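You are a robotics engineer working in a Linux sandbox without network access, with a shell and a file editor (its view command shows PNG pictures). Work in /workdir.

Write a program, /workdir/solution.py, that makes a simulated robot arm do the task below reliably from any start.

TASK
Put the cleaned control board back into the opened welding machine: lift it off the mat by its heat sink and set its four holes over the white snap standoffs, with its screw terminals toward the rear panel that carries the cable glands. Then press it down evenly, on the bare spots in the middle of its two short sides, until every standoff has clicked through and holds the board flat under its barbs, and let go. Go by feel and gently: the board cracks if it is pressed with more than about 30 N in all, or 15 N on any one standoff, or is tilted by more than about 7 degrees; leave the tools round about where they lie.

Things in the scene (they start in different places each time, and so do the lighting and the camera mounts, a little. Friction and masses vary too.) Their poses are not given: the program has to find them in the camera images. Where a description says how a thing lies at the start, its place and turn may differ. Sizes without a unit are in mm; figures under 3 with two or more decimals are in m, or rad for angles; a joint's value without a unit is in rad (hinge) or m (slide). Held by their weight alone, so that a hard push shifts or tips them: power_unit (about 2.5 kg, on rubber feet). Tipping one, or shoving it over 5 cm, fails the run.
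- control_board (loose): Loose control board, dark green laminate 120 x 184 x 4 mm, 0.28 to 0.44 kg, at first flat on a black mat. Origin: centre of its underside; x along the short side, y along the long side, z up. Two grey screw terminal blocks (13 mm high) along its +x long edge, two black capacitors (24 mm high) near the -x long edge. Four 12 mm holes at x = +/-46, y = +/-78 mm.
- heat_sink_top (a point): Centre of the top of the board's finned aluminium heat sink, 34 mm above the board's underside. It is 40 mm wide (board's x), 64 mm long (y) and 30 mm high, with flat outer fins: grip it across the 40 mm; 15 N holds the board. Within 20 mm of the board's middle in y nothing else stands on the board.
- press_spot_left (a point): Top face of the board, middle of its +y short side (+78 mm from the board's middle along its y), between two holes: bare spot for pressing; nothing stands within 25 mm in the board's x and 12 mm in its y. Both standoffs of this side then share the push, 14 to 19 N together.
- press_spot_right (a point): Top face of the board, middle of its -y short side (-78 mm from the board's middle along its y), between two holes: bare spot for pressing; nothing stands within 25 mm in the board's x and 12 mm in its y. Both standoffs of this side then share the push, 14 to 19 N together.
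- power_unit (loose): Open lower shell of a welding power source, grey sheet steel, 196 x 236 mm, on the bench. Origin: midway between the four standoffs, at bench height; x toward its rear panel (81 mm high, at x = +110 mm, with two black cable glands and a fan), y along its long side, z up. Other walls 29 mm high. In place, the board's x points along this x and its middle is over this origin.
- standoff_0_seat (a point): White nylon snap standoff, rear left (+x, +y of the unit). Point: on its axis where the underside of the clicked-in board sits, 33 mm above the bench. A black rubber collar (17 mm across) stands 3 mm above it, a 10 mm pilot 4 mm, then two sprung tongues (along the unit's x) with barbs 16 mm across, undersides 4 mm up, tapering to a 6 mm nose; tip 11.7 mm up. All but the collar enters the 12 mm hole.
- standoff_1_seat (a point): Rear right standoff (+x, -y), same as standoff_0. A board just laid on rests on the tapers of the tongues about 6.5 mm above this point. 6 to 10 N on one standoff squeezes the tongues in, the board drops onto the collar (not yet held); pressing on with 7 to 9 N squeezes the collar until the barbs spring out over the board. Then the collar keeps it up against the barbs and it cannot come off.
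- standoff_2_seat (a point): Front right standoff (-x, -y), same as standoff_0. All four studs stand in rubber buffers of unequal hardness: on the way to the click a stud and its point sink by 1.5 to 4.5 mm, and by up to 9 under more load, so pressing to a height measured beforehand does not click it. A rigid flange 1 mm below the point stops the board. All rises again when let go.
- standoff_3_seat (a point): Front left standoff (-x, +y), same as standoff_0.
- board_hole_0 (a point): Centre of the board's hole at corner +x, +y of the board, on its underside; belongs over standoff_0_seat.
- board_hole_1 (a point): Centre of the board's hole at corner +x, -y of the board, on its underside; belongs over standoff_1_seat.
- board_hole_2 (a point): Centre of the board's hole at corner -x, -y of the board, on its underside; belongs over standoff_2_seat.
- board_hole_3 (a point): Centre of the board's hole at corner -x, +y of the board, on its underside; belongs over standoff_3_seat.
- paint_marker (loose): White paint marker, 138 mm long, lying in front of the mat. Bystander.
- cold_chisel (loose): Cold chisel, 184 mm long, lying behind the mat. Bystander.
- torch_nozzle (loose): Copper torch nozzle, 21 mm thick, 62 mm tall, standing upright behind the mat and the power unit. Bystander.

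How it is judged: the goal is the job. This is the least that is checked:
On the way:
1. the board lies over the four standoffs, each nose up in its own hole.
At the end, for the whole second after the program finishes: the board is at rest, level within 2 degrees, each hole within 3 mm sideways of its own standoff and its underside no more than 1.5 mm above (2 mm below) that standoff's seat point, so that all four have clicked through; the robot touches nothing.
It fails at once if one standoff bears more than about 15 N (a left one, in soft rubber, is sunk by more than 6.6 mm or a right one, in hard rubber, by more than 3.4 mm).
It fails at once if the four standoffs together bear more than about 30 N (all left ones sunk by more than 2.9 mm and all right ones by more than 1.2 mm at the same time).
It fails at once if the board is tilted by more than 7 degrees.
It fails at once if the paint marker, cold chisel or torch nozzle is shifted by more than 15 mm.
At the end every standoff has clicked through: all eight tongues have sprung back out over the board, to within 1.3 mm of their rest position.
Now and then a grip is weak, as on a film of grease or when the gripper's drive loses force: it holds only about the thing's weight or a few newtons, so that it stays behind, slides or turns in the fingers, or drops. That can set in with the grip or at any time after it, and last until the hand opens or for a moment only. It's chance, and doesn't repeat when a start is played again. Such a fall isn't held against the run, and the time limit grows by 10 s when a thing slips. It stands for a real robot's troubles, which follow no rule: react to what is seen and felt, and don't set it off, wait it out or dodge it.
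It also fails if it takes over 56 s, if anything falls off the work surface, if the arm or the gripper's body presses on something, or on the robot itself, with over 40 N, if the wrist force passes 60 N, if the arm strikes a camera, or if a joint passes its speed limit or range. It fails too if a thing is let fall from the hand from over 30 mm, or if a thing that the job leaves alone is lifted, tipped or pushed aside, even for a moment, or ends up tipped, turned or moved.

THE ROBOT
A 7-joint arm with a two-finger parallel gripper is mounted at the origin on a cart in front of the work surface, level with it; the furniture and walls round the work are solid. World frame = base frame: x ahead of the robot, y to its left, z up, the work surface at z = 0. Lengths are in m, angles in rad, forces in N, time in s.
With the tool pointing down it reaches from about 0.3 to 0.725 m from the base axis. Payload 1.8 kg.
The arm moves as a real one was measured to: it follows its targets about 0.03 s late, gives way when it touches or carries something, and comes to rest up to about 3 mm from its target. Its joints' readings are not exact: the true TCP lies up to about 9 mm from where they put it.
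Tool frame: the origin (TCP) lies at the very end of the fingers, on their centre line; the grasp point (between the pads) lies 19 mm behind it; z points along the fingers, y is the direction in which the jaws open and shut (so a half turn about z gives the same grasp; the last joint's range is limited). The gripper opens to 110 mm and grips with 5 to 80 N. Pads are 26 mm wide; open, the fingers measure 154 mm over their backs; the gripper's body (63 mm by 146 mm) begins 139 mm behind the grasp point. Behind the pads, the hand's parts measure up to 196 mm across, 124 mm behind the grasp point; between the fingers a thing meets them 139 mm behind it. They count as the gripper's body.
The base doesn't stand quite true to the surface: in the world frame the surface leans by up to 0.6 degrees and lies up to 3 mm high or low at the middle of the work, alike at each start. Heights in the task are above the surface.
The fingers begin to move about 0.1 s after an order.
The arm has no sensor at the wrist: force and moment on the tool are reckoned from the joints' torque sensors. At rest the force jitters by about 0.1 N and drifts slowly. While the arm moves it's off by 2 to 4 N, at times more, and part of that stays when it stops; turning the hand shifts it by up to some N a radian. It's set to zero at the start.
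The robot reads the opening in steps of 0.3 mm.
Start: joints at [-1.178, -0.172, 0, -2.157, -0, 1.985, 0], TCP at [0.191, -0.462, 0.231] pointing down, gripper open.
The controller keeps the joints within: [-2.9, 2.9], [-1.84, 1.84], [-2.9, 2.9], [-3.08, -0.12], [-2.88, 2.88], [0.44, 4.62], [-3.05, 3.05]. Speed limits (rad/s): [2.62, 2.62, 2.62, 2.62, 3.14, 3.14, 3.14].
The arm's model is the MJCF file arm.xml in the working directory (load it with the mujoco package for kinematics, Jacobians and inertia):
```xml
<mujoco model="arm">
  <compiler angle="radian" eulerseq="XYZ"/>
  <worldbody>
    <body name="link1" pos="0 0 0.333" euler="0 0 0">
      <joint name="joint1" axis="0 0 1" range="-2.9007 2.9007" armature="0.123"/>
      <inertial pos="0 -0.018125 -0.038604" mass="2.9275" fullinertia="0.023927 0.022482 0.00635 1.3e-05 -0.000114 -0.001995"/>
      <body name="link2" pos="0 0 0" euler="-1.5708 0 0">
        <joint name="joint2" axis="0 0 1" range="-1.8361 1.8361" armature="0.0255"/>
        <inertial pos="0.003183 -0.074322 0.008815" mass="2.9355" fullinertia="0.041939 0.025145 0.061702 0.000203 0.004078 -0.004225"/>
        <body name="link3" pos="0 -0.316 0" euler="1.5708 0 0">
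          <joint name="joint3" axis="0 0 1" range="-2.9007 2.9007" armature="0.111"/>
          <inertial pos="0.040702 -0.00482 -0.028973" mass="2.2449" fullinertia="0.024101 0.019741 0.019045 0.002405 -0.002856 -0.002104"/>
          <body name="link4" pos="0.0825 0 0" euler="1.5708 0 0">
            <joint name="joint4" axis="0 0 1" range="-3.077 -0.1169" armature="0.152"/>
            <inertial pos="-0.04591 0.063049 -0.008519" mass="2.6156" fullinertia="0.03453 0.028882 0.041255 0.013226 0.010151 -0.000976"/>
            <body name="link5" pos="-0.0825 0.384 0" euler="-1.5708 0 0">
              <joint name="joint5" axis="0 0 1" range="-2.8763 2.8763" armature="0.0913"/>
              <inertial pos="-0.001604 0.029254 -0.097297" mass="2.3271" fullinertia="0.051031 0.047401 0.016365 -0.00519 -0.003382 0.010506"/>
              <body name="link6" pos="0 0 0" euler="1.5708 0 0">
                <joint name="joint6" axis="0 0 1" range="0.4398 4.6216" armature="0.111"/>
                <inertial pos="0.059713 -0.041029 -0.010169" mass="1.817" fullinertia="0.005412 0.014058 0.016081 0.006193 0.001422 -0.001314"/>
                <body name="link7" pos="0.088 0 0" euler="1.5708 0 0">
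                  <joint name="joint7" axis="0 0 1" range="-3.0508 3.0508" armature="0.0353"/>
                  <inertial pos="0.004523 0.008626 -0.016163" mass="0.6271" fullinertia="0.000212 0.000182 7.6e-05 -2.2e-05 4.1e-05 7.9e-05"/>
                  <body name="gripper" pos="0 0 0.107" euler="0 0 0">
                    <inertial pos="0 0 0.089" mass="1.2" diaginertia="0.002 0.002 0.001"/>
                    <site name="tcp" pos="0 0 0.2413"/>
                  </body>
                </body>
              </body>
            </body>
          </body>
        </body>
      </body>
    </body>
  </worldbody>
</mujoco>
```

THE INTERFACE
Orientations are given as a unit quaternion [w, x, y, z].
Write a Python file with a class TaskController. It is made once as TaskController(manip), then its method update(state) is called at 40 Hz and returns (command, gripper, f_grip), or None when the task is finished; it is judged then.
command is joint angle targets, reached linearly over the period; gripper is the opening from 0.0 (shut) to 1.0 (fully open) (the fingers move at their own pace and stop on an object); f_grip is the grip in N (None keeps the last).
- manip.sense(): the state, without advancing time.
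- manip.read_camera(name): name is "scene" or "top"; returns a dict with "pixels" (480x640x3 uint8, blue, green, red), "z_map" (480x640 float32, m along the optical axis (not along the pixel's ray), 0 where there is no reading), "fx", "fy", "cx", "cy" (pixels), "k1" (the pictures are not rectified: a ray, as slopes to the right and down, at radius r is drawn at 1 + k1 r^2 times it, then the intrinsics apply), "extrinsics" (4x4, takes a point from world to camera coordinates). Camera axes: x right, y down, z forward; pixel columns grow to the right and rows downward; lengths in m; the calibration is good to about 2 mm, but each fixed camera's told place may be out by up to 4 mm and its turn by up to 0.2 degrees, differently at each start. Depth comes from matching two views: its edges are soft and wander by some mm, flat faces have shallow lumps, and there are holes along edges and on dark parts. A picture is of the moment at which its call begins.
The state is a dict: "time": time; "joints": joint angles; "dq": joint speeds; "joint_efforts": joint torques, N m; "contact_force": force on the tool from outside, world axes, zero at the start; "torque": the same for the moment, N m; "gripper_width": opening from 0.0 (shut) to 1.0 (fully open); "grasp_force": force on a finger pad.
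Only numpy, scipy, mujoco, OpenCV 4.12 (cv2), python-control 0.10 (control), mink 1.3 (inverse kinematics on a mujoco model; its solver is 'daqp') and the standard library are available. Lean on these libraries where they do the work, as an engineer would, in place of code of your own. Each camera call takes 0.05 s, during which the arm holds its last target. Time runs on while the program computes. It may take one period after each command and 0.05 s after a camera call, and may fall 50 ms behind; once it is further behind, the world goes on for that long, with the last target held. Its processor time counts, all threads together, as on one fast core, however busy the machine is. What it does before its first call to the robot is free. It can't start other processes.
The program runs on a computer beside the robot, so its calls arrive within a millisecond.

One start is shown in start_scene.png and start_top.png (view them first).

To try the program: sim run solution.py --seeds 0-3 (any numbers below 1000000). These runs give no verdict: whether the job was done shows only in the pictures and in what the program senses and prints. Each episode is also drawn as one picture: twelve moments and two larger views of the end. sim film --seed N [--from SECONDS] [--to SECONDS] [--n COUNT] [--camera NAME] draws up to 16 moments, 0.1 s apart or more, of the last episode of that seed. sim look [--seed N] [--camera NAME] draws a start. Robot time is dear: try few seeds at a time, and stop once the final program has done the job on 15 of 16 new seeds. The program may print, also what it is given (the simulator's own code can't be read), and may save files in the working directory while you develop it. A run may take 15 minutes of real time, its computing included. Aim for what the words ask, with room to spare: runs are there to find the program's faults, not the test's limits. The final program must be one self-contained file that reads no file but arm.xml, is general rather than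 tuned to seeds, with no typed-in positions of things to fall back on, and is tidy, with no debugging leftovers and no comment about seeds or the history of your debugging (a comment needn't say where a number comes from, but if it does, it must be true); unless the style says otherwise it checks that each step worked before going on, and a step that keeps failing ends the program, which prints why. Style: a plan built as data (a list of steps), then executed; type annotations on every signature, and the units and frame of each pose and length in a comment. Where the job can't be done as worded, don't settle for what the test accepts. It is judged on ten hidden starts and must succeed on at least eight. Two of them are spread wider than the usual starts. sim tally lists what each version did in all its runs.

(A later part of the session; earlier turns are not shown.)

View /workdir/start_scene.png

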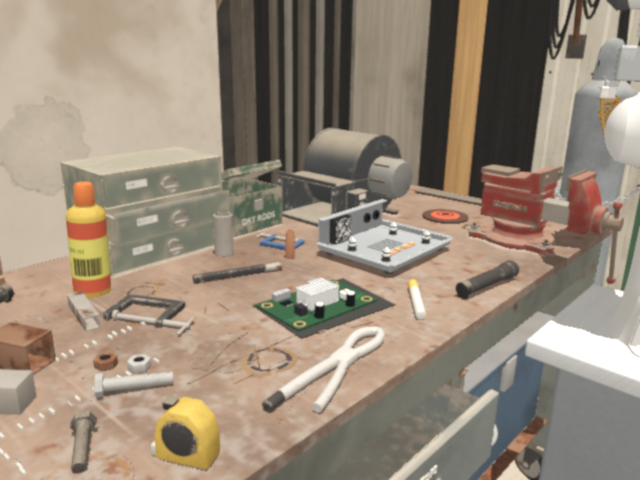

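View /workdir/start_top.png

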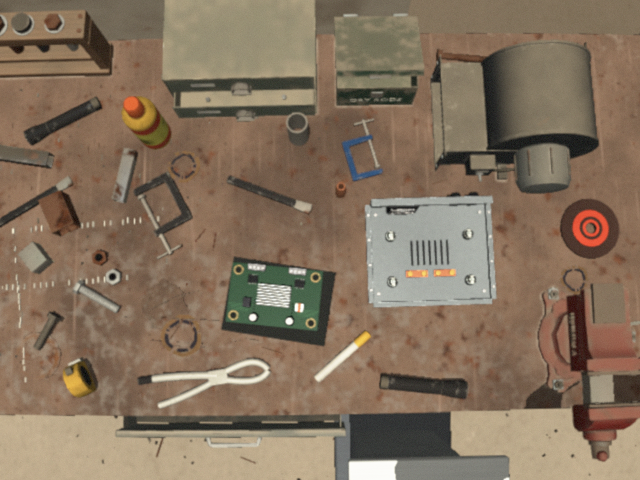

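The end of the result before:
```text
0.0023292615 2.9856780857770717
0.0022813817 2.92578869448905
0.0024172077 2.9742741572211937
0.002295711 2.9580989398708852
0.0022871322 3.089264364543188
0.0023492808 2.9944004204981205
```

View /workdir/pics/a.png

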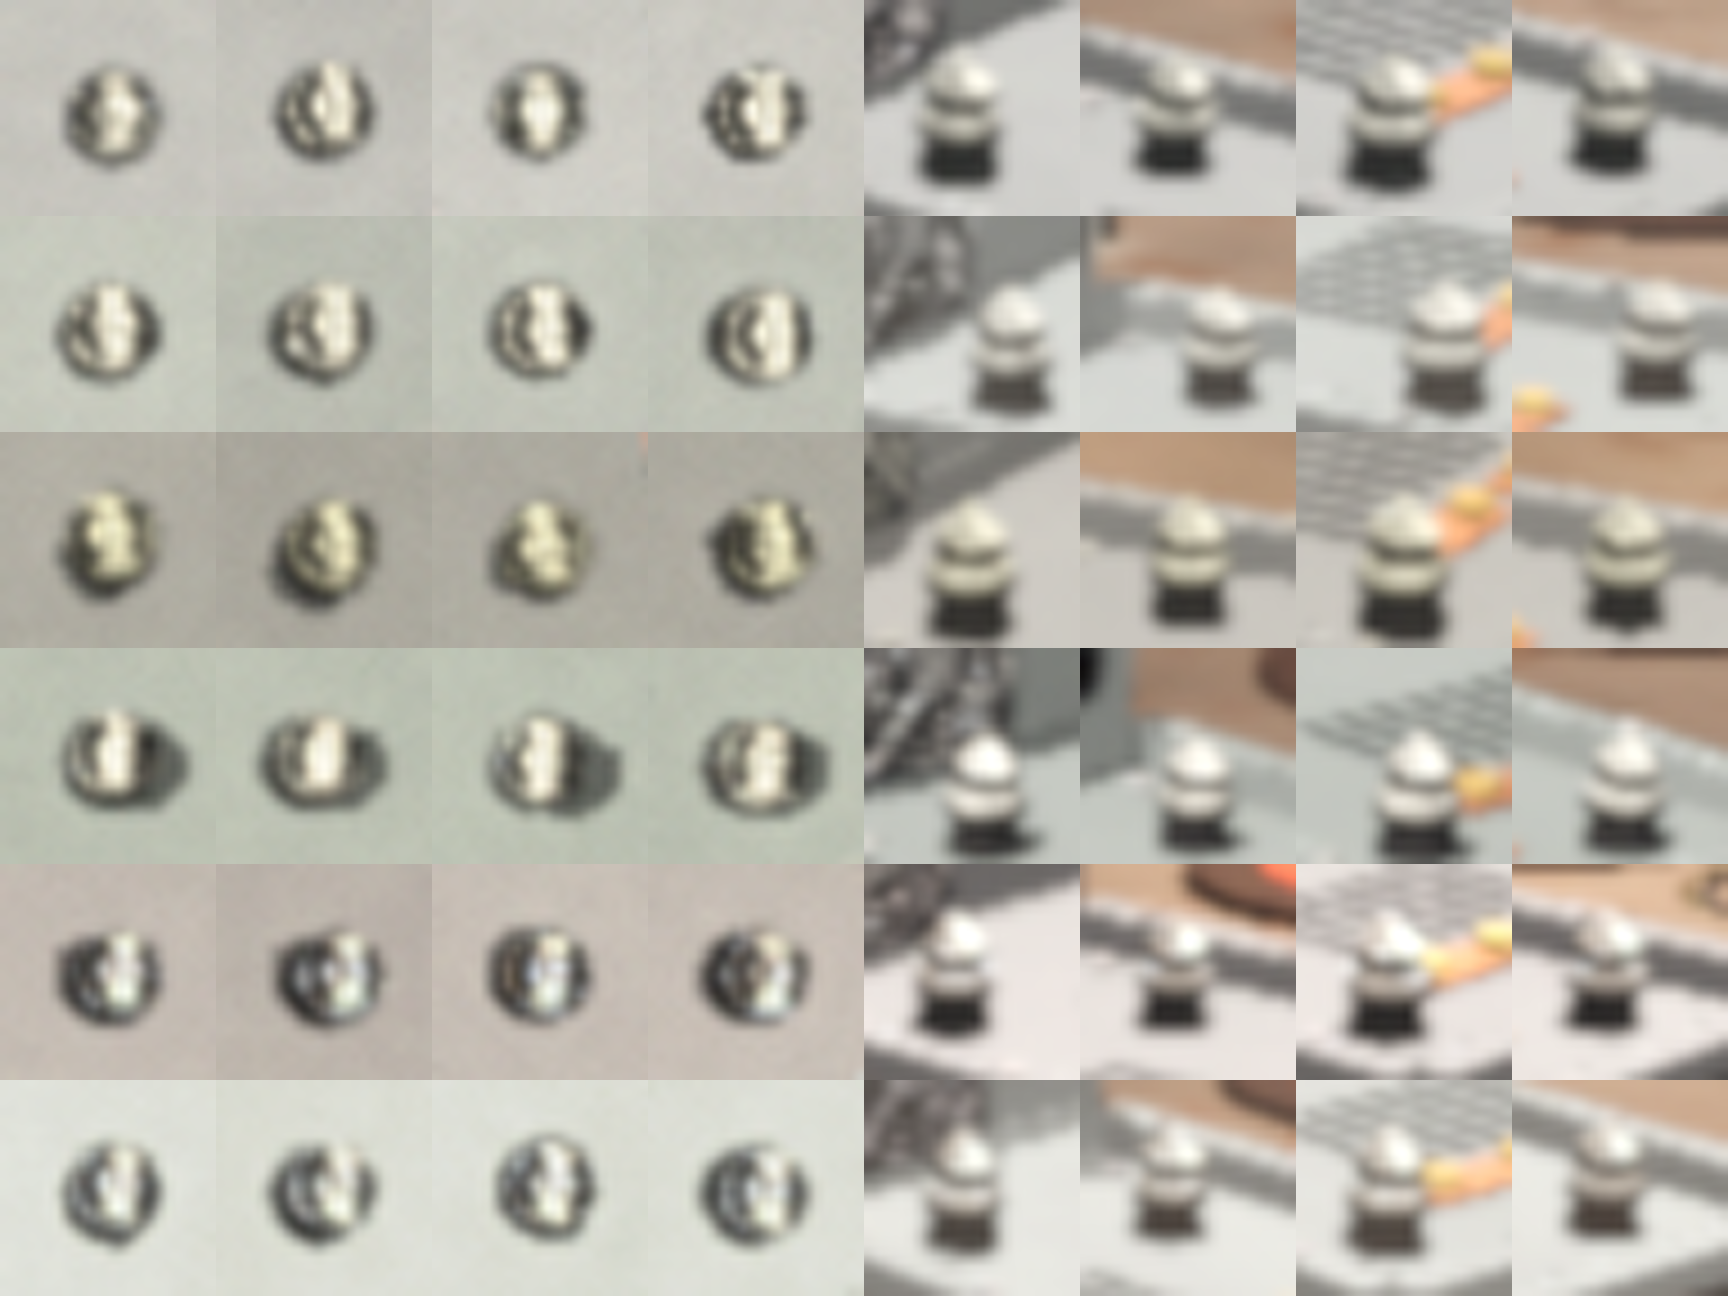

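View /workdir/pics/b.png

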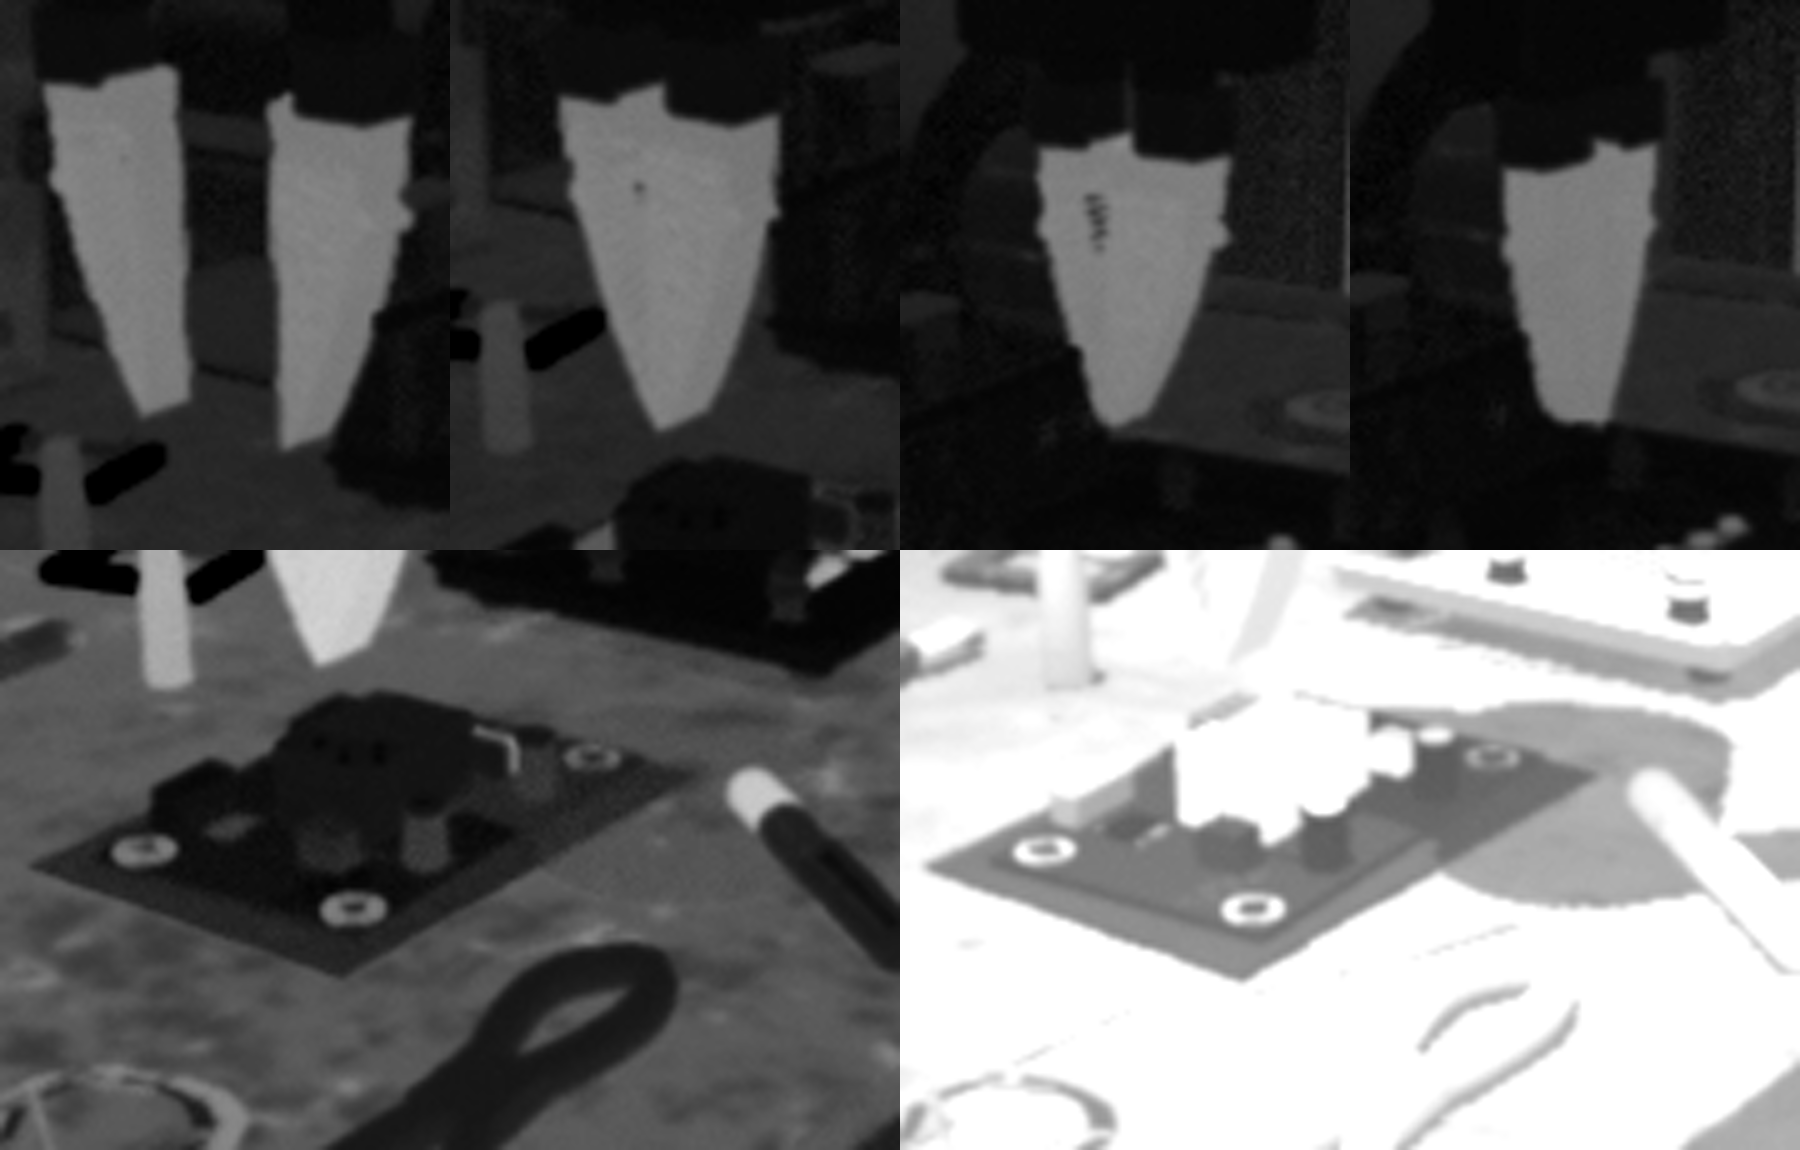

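```bash
cd /workdir; cat > dev/vis.py <<'E'
from __future__ import annotations
from dataclasses import dataclass
import cv2, numpy as np
from scipy.optimize import least_squares
from scipy.spatial.transform import Rotation
Array=np.ndarray
HOLES=np.array([[.046,.078,0],[.046,-.078,0],[-.046,-.078,0],[-.046,.078,0]])
def pose(p,rv=(0,0,0)):
    T=np.eye(4);T[:3,:3]=Rotation.from_rotvec(rv).as_matrix();T[:3,3]=p;return T
def apply(T,P): return P@T[:3,:3].T+T[:3,3]
class View:
    def __init__(s,frames,ext=None):
        f=frames[0];s.ext=f['extrinsics'] if ext is None else ext
        s.f=np.array([f['fx'],f['fy']]);s.c=np.array([f['cx'],f['cy']]);s.k1=f['k1']
        s.bgr=np.mean([k['pixels'] for k in frames],0,dtype='f4');s.z=f['z_map']
        b,g,r=cv2.split(s.bgr);t=b+g+r+30
        s.ch={'grey':t/3,'gold':(r-b)/t,'amber':(g-b)/t,'green':(g-np.maximum(r,b))/t}
    def project(s,P,ext=None):
        P=apply(s.ext if ext is None else ext,P);u=P[...,:2]/P[...,2:]
        return u*(1+s.k1*(u*u).sum(-1,keepdims=True))*s.f+s.c
    def back(s,px,z):
        a=(px-s.c)/s.f;u=a
        for _ in range(5):u=a/(1+s.k1*(u*u).sum(-1,keepdims=True))
        T=np.linalg.inv(s.ext);d=np.r_[u,1]@T[:3,:3].T;return T[:3,3]+d*(z-T[2,3])/d[2]
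def disc(r,z0,z1=None,r1=None):
    a=np.linspace(0,2*np.pi,24,endpoint=False);c=np.c_[np.cos(a),np.sin(a)]
    return np.vstack([np.c_[r*c,np.full(24,z0)],np.c_[(r if r1 is None else r1)*c,np.full(24,z0 if z1 is None else z1)]])*1e-3
def rect(hx,hy,z,x=0,y=0): return np.array([[x+a*hx,y+b*hy,z] for a in(-1,1) for b in(-1,1)])*1e-3
Z=4
def match(v,ch,parts,window,T,reach,blur=.8,dbg=None):
    w=v.project(apply(T,window));lo=np.floor(w.min(0))-1;size=((np.ceil(w.max(0))+1-lo)*Z).astype(int)
    def paint(im,P,val):
        q=np.round((v.project(apply(T,P))-lo)*Z*16).astype('i4');cv2.fillConvexPoly(im,cv2.convexHull(q),int(val),cv2.LINE_AA,4)
    t=np.zeros(size[::-1],'u1');m=t.copy();paint(m,window,255)
    for P,val in parts:paint(t,P,val)
    t=cv2.GaussianBlur(t.astype('f4'),(0,0),blur*Z)
    A=np.c_[np.eye(2)/Z,lo-reach];im=cv2.warpAffine(v.ch[ch],A,tuple(size+2*reach*Z),flags=cv2.INTER_CUBIC|cv2.WARP_INVERSE_MAP)
    s=np.nan_to_num(cv2.matchTemplate(im,t,cv2.TM_CCOEFF_NORMED,mask=(m>127).astype('f4')),nan=-1,posinf=-1)
    _,sc,_,(i,j)=cv2.minMaxLoc(s[1:-1,1:-1]);i+=1;j+=1
    sub=[np.clip(.5*(a-c)/min(a-2*b+c,-1e-9),-1,1) for a,b,c in(s[j,i-1:i+2],s[j-1:j+2,i])]
    if dbg is not None:dbg.append((im[j:j+size[1],i:i+size[0]],t,m))
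    return v.project(T[:3,3])+(np.array([i,j])+sub)/Z-reach,sc
E
cat > dev/fit1.py <<'E'
import pickle,glob,sys;sys.path.insert(0,'dev');from vis import *
from scipy.optimize import minimize
np.set_printoptions(precision=2,suppress=True,linewidth=170)
S=[[(367,190),(523,186),(370,284),(527,278)],[(464,188),(621,179),(469,281),(626,271)],[(300,181),(454,153),(316,271),(470,243)],[(470,170),(627,196),(455,261),(611,287)],[(486,186),(641,199),(478,278),(634,292)],[(481,169),(636,196),(466,261),(621,287)]]
Bd=[[(150,133),(274,226),(96,206),(219,299)],[(151,221),(304,205),(161,312),(314,295)],[(106,174),(246,238),(69,258),(209,321)],[(128,239),(274,288),(99,326),(245,375)],[(214,141),(342,226),(163,217),(291,302)],[(152,196),(301,239),(127,283),(275,326)]]
def init(s,z):
    P=np.array([[.75-v*.001,.5-u*.001,z] for u,v in s]);d=P[0]+P[1]-P[2]-P[3];e=P[0]+P[2]-P[1]-P[3];return pose(P.mean(0),(0,0,np.arctan2(-e[0],e[1])))
D=[]
for f,s,b in zip(sorted(glob.glob('data/cap*')),S,Bd):
    d=pickle.load(open(f,'rb'));D.append((View(d['top']),View(d['scene']),init(s,.033),init(b,.006)))
def ring(p): return [(disc(p[0],0),255),(disc(p[1],0),0)],disc(14,-1.5,1.5)
def stand(p):
    rb,zb,rf,zf0,zf1,hw,bg,fl,side,pil=p
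    return [(disc(40,-16),bg),(disc(rb,zb,zf0),30),(disc(rf,zf0,zf1),side),(disc(rf,zf1),fl),(disc(8.5,zf1,3),30),(disc(5,3,4),pil),(np.vstack([rect(8,hw,4),rect(3,3,11.7)]),255)]
if __name__=='__main__':
  for cam in(0,1):
    def c(p): return -np.mean([match(d[cam],'gold',*ring(p),d[3]@pose(h),8,p[2])[1] for d in D for h in HOLES[[0,3]]])
    r=minimize(c,[10.5,6,.8],method='Nelder-Mead',options=dict(maxfev=60));print(r.x,r.fun)
  WIN=[disc(10,-3,11.7,8),disc(12,-19,13)]
  def c(p): return -np.mean([match(d[cam],'grey',stand(p),WIN[cam],d[2]@pose(h),3 if cam==0 else 6,.7)[1] for d in D for h in HOLES for cam in(0,1)])
  x0=np.array([9,-16,10.5,-4,-1,4,200,150,150,230.])
  r=minimize(c,x0,method='Nelder-Mead',options=dict(maxfev=350,initial_simplex=np.vstack([x0,x0+np.diag([1,2,1,2,1,1,30,-40,40,-40])])));print(r.x,r.fun)
  for cam in (0,1):
    dbg=[];print([round(match(d[cam],'grey',stand(r.x),WIN[cam],d[2]@pose(h),6,.7,dbg)[1],2) for d in D for h in HOLES])
    cv2.imwrite('pics/%s.png'%'ab'[cam],np.vstack([np.hstack([cv2.resize(np.clip(k[j],0,255).astype('u1'),(140,160)) for k in dbg[::2]]) for j in(0,1,2)]))
  # unit-frame average
  acc=[]
  for d in D:
    px=np.array([match(d[0],'grey',stand(r.x),WIN[0],d[2]@pose(h),4,.7)[0] for h in HOLES])
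    f=lambda x:pose((x[0],x[1],.033),(0,0,x[2]))
    s=least_squares(lambda x:(d[0].project(apply(f(x),HOLES))-px).ravel(),[.5,0,0]);print(s.fun)
    X,Y=np.meshgrid(np.arange(.13,-.13,-.0005),np.arange(.13,-.13,-.0005),indexing='ij');m=d[0].project(apply(f(s.x),np.stack([X,Y,X*0-.016],-1))).astype('f4')
    acc.append(cv2.remap(d[0].bgr,m,None,cv2.INTER_CUBIC))
  cv2.imwrite('pics/c.png',np.vstack([np.hstack(acc[:3]),np.hstack(acc[3:])]))
E
time python dev/fit1.py
```

View /workdir/pics/b.png

View /workdir/pics/c.png

```text
[11.07  3.99  0.89] -0.981161301334699
[11.05  4.93  1.39] -0.9327925542990366
[ 10.29 -18.84   9.86  -3.38   0.32   3.36 216.52 144.62 177.63 185.57] -0.7730810306966305
[0.92, 0.92, 0.94, 0.95, 0.92, 0.9, 0.9, 0.9, 0.94, 0.95, 0.93, 0.91, 0.89, 0.9, 0.83, 0.86, 0.95, 0.91, 0.89, 0.96, 0.94, 0.88, 0.92, 0.93]
[0.62, 0.62, 0.58, 0.57, 0.65, 0.69, 0.66, 0.67, 0.62, 0.64, 0.61, 0.61, 0.8, 0.65, 0.6, 0.67, 0.66, 0.63, 0.55, 0.57, 0.72, 0.63, 0.57, 0.6]
[-0.24 -0.   -0.04  0.24  0.08 -0.07  0.2  -0.16]
[-0.   -0.18 -0.09  0.32 -0.08 -0.24  0.17  0.11]
[ 0.09 -0.2  -0.02 -0.02 -0.11 -0.02  0.04  0.24]
[-0.01  0.17 -0.21  0.29  0.01 -0.21  0.21 -0.24]
[-0.    0.09 -0.01  0.16 -0.03 -0.16  0.04 -0.08]
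[-0.04 -0.06 -0.08 -0.04  0.13  0.12 -0.   -0.02]
[ WARN:0@54.235] global loadsave.cpp:1063 imwrite_ Unsupported depth image for selected encoder is fallbacked to CV_8U.

real	0m54.542s
user	0m54.711s
sys	0m0.194s
```

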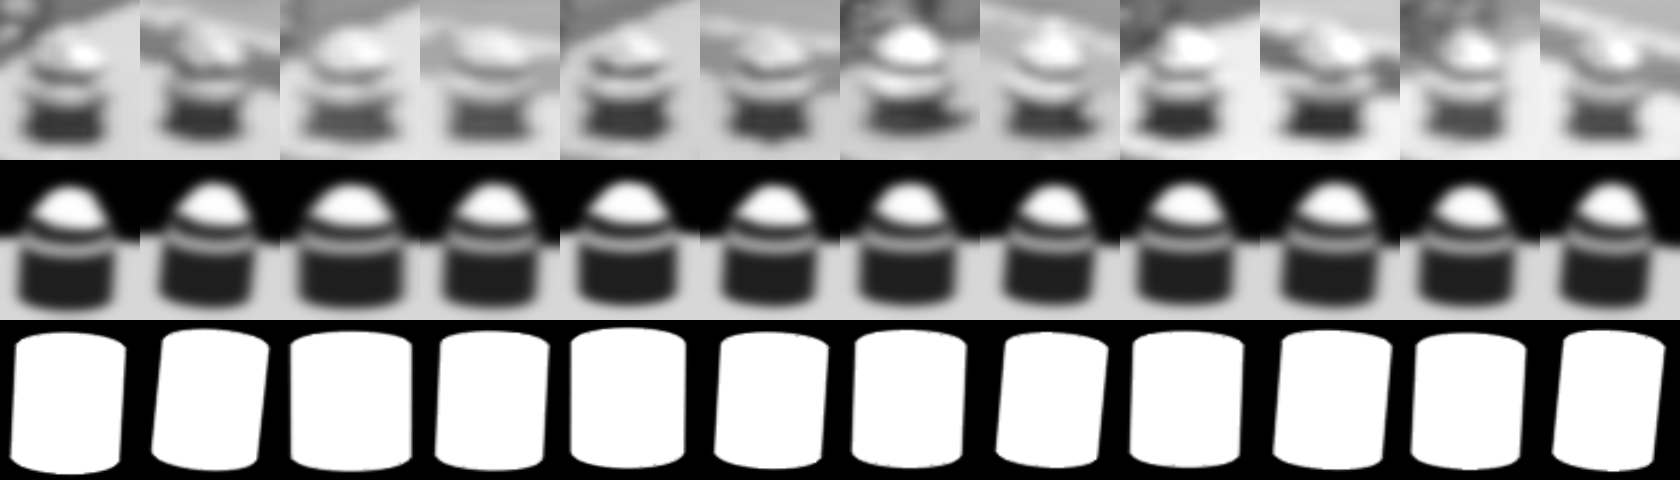

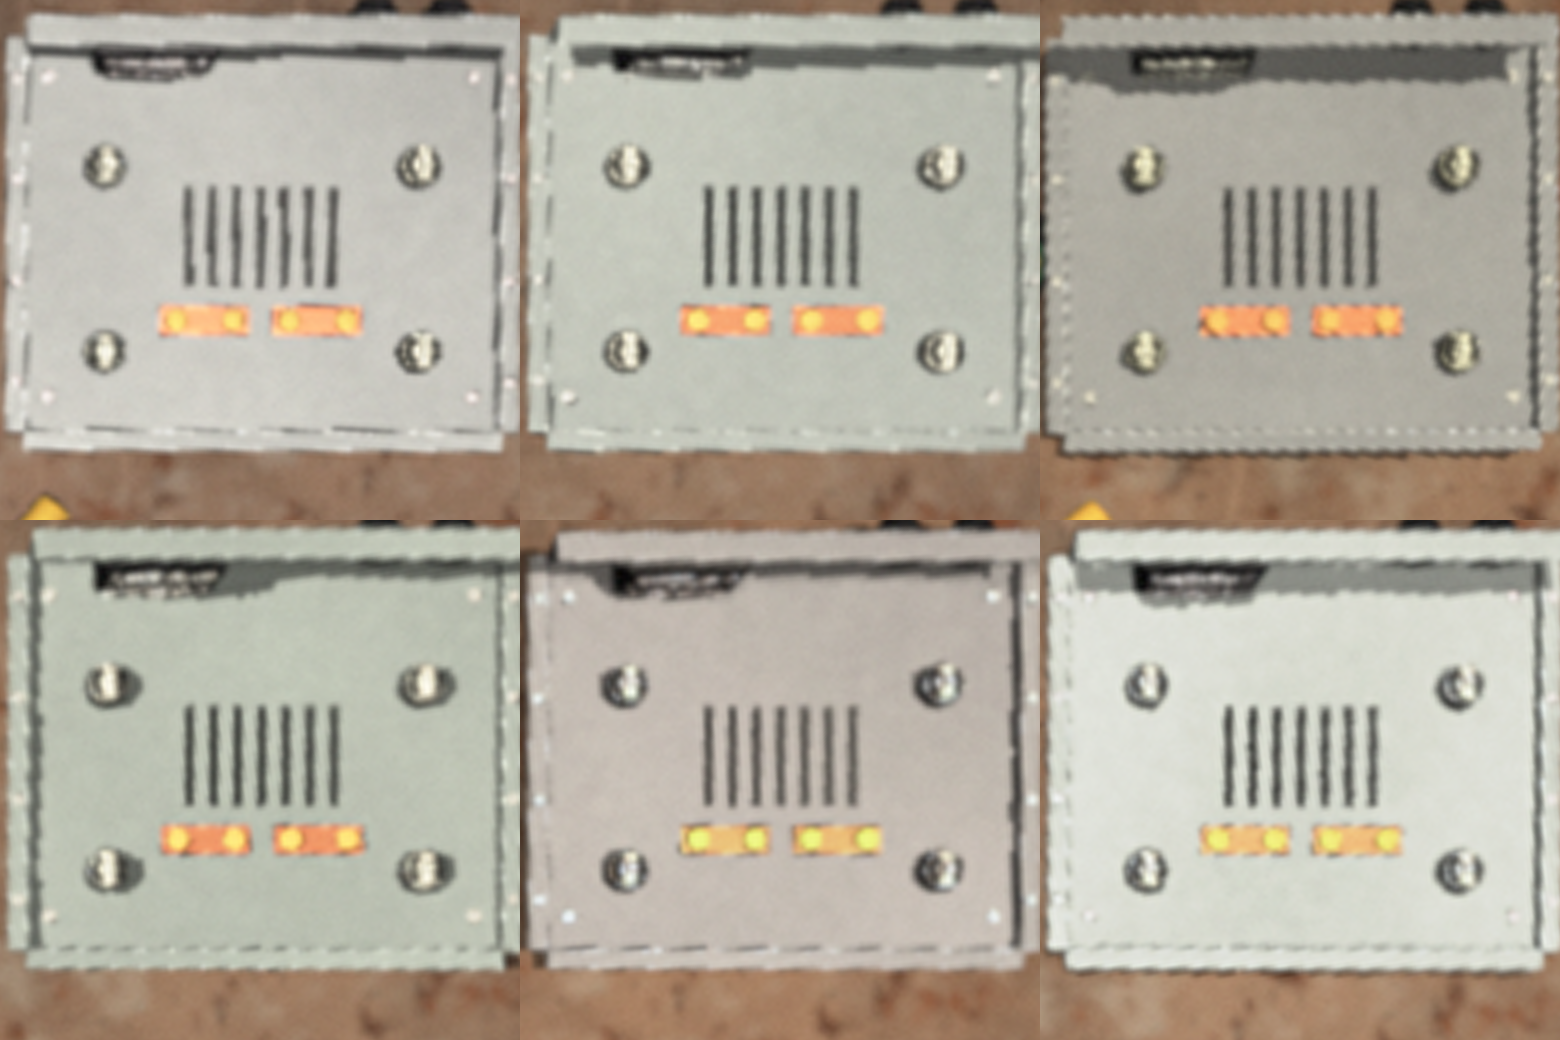

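```bash
cd /workdir; cat > dev/fit2.py <<'E'
import sys;sys.path.insert(0,'dev');from fit1 import *
def stand(p):
    rb,zb,rf,zf0,zf1,hw,bg,fl,side,pil=p
    return [(disc(150,-16),bg),(disc(rb,zb,zf0),30),(disc(rf,zf0,zf1),side),(disc(rf,zf1),fl),(disc(8.5,zf1,3),30),(disc(5,3,4),pil),(np.vstack([rect(8,hw,4),rect(3,3,11.7)]),255)]
WIN=[disc(10,-3,11.7,8),np.vstack([disc(13,-20,-6),disc(5,9)])]
G={}
for i,d in enumerate(D):
  for j,h in enumerate(HOLES):
    for cam in(0,1):G[i,j,cam]=d[2]@pose(h)
def c(p): return -np.mean([match(D[i][cam],'grey',stand(p),WIN[cam],T,3 if cam==0 else 6,.7)[1] for (i,j,cam),T in G.items()])
x0=np.array([9,-16,10,-4,-1,3.5,200,170,190,200.])
r=minimize(c,x0,method='Nelder-Mead',options=dict(maxfev=300,initial_simplex=np.vstack([x0,x0+np.diag([1,2,1,2,1,1,30,-40,40,-40])])));print(r.x,r.fun)
for zb in (.004,.006,.008):
 print('zb',zb)
 for d in D:
  def flat(px,z):
    f=lambda x:pose((x[0],x[1],z),(0,0,x[2]));s=least_squares(lambda x:(d[0].project(apply(f(x),HOLES))-px).ravel(),[.5,0,0]);return f(s.x),s.fun
  U,ru=flat(np.array([match(d[0],'grey',stand(r.x),WIN[0],d[2]@pose(h),4,.7)[0] for h in HOLES]),.033)
  B,rb=flat(np.array([match(d[0],'gold',*ring([11,5]),d[3]@pose(h),4,.9)[0] for h in HOLES]),zb)
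  m=[match(d[1],'grey',stand(r.x),WIN[1],U@pose(h),8,.7) for h in HOLES]+[match(d[1],'gold',*ring([11,5]),B@pose(h),8,.9) for h in HOLES]
  px=np.array([k[0] for k in m]);sc=np.array([k[1] for k in m]);P=np.vstack([apply(U,HOLES),apply(B,HOLES)]);ok=sc>.7
  s=least_squares(lambda x:np.r_[((d[1].project(P,pose(x[:3],x[3:])@d[1].ext)-px)[ok]/.2).ravel(),x[:3]/.006,x[3:]/.007],np.zeros(6),loss='soft_l1')
  print(sc,'ring top rms %.2f'%rb.std(),s.x*1e3);print('    ',s.fun[:-6]*.2)
log,im=pickle.load(open('data/free.pkl','rb'))
def fing(p): return [(np.vstack([rect(p[0],p[1],0),rect(p[2],p[3],-30),rect(p[4],p[5],-60)]),255)],np.vstack([rect(22,12,8),rect(26,36,-45)])
V=[(View([d['scene']]),d['fk']) for d in im[2:]]
def TT(fk):T=np.eye(4);T[:3,3]=fk[0];T[:3,:3]=fk[1];return T
r=minimize(lambda p:-np.mean([match(v,'amber',*fing(p),TT(fk),12,.8)[1] for v,fk in V]),[12,2,13,15,13,26],method='Nelder-Mead',options=dict(maxfev=300));print(r.x,r.fun)
for v,fk in V:
    m=match(v,'amber',*fing(r.x),TT(fk),12,.8);print(m[0]-v.project(fk[0]),m[1])
E
time python dev/fit2.py
```

```text
[  9.   -16.58   8.41  -5.32   2.2    3.06 208.9  193.84 189.94 204.88] -0.9313287648061911
zb 0.004
[0.96 0.94 0.94 0.97 0.83 0.82 0.93 0.93] ring top rms 0.02 [-4.77  0.44 -3.96  2.35  0.51 -1.45]
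     [ 0.01 -0.58 -0.08  0.11 -0.05  0.02  0.2  -0.64  0.06  0.08 -0.05  0.44 -0.07  0.32  0.02 -0.3 ]
[0.97 0.97 0.96 0.97 0.93 0.42 0.85 0.96] ring top rms 0.07 [ 5.42 -1.74 -0.97 -3.06  1.91 -2.67]
     [ 0.08 -0.4  -0.04  0.1  -0.03  0.08  0.09 -0.51  0.12  0.03 -0.14  0.62 -0.08 -0.03]
[0.97 0.97 0.97 0.97 0.87 0.86 0.86 0.93] ring top rms 0.05 [ 1.3  -2.87  6.81 -3.4  -1.43 -0.07]
     [-0.2  -0.8   0.2  -0.02  0.05  0.07 -0.29 -0.74  0.05  0.11 -0.08  0.98  0.13  0.4   0.02 -0.17]
[0.94 0.96 0.96 0.94 0.92 0.95 0.95 0.95] ring top rms 0.08 [ 0.96  0.19 -1.05 -4.88  1.1  -3.27]
     [ 0.02 -0.26  0.01  0.25 -0.06 -0.04  0.04 -0.46  0.03  0.09 -0.02  0.82 -0.02  0.16 -0.01 -0.4 ]
[0.93 0.91 0.91 0.95 0.89 0.9  0.9  0.87] ring top rms 0.07 [-2.09 -0.76  0.86  1.9  -2.67 -4.24]
     [-0.14 -0.52 -0.06  0.02  0.12  0.16 -0.   -0.43  0.03  0.1   0.12  0.51 -0.08  0.15  0.02 -0.32]
[0.94 0.94 0.91 0.96 0.85 0.54 0.92 0.95] ring top rms 0.08 [-0.8  -3.43  0.85 -0.3  -2.5  -7.44]
     [-0.04 -0.35 -0.02  0.11  0.06  0.12 -0.03 -0.41  0.1   0.1  -0.02  0.24 -0.04 -0.1 ]
zb 0.006
[0.96 0.94 0.94 0.97 0.82 0.83 0.93 0.93] ring top rms 0.04 [-7.13  5.27 -4.79  5.63  2.31 -4.72]
     [-0.07 -0.19 -0.07  0.14 -0.03  0.05  0.13 -0.24  0.05  0.06  0.03  0.12 -0.01  0.12 -0.02 -0.17]
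[0.97 0.97 0.96 0.97 0.93 0.42 0.85 0.96] ring top rms 0.03 [ 4.29  2.57 -1.89 -0.26  2.74 -5.31]
     [ 0.04 -0.13 -0.05  0.09 -0.01  0.06  0.08 -0.24  0.08  0.02 -0.05  0.26 -0.08 -0.06]
[0.97 0.97 0.97 0.97 0.87 0.86 0.86 0.93] ring top rms 0.09 [-0.19  2.11  5.62  0.22 -0.34 -2.95]
     [-0.3  -0.39  0.16  0.03  0.05  0.09 -0.35 -0.32  0.01  0.05 -0.01  0.56  0.22  0.1   0.01 -0.1 ]
[0.94 0.96 0.96 0.94 0.91 0.95 0.95 0.95] ring top rms 0.04 [ 0.16  6.56 -1.54 -0.17  1.68 -4.12]
     [-0.01 -0.12  0.03  0.15 -0.04 -0.02  0.   -0.18  0.    0.06  0.01  0.53  0.02  0.05 -0.02 -0.24]
[0.93 0.91 0.91 0.95 0.89 0.9  0.91 0.87] ring top rms 0.11 [-3.63  4.4  -0.    5.08 -1.62 -7.2 ]
     [-0.19 -0.22 -0.06  0.02  0.14  0.17 -0.04 -0.1   0.01  0.1   0.18  0.25 -0.01 -0.01 -0.02 -0.18]
[0.94 0.94 0.91 0.96 0.85 0.53 0.92 0.95] ring top rms 0.13 [-1.98  1.77  0.2   3.18 -1.64 -9.34]
     [-0.08 -0.13 -0.01  0.07  0.09  0.14 -0.06 -0.11  0.07  0.06  0.05  0.01 -0.05 -0.03]
zb 0.008
[0.96 0.94 0.94 0.97 0.83 0.82 0.93 0.92] ring top rms 0.08 [-9.06 11.36 -5.89 10.12  3.76 -7.77]
     [-0.15  0.12 -0.08  0.05  0.   -0.02  0.07  0.11  0.02  0.    0.1  -0.24  0.06 -0.05 -0.06 -0.02]
[0.97 0.97 0.96 0.97 0.93 0.46 0.85 0.96] ring top rms 0.03 [ 3.96  8.12 -3.15  3.71  2.92 -6.99]
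     [-0.    0.08 -0.06 -0.    0.02  0.01  0.08  0.02  0.03  0.   -0.02 -0.08 -0.05 -0.03]
[0.97 0.97 0.97 0.97 0.87 0.85 0.86 0.93] ring top rms 0.13 [-1.05  7.98  3.84  4.72  0.22 -5.35]
     [-0.4  -0.04  0.11 -0.02  0.07  0.06 -0.39  0.07 -0.05 -0.04  0.07  0.16  0.39 -0.17  0.   -0.01]
[0.94 0.96 0.96 0.94 0.91 0.95 0.94 0.95] ring top rms 0.02 [-0.35 13.43 -2.05  5.05  2.   -4.55]
     [-0.05 -0.03  0.04 -0.   -0.02 -0.03 -0.03  0.08 -0.01 -0.02  0.04  0.23  0.07 -0.07 -0.04 -0.08]
[0.93 0.91 0.91 0.95 0.89 0.9  0.9  0.87] ring top rms 0.15 [ -5.24  10.25  -0.75   8.91  -0.5  -10.19]
     [-0.25  0.02 -0.06 -0.08  0.17  0.1  -0.07  0.18 -0.02  0.08  0.23 -0.06  0.05 -0.18 -0.04 -0.05]
[0.94 0.94 0.91 0.96 0.86 0.53 0.92 0.95] ring top rms 0.18 [ -2.88   7.73  -0.48   7.43  -1.   -10.9 ]
     [-0.13  0.    0.   -0.05  0.12  0.1  -0.09  0.13  0.04 -0.02  0.12 -0.23 -0.06  0.03]
[14.7   1.3  13.56 16.63 13.19 30.29] -0.9626082976659139
[5.56 3.01] 0.9404355883598328
[4.56 3.25] 0.9736781716346741
[4.47 2.66] 0.9737111330032349

real	0m46.108s
user	0m46.475s
sys	0m0.145s
```

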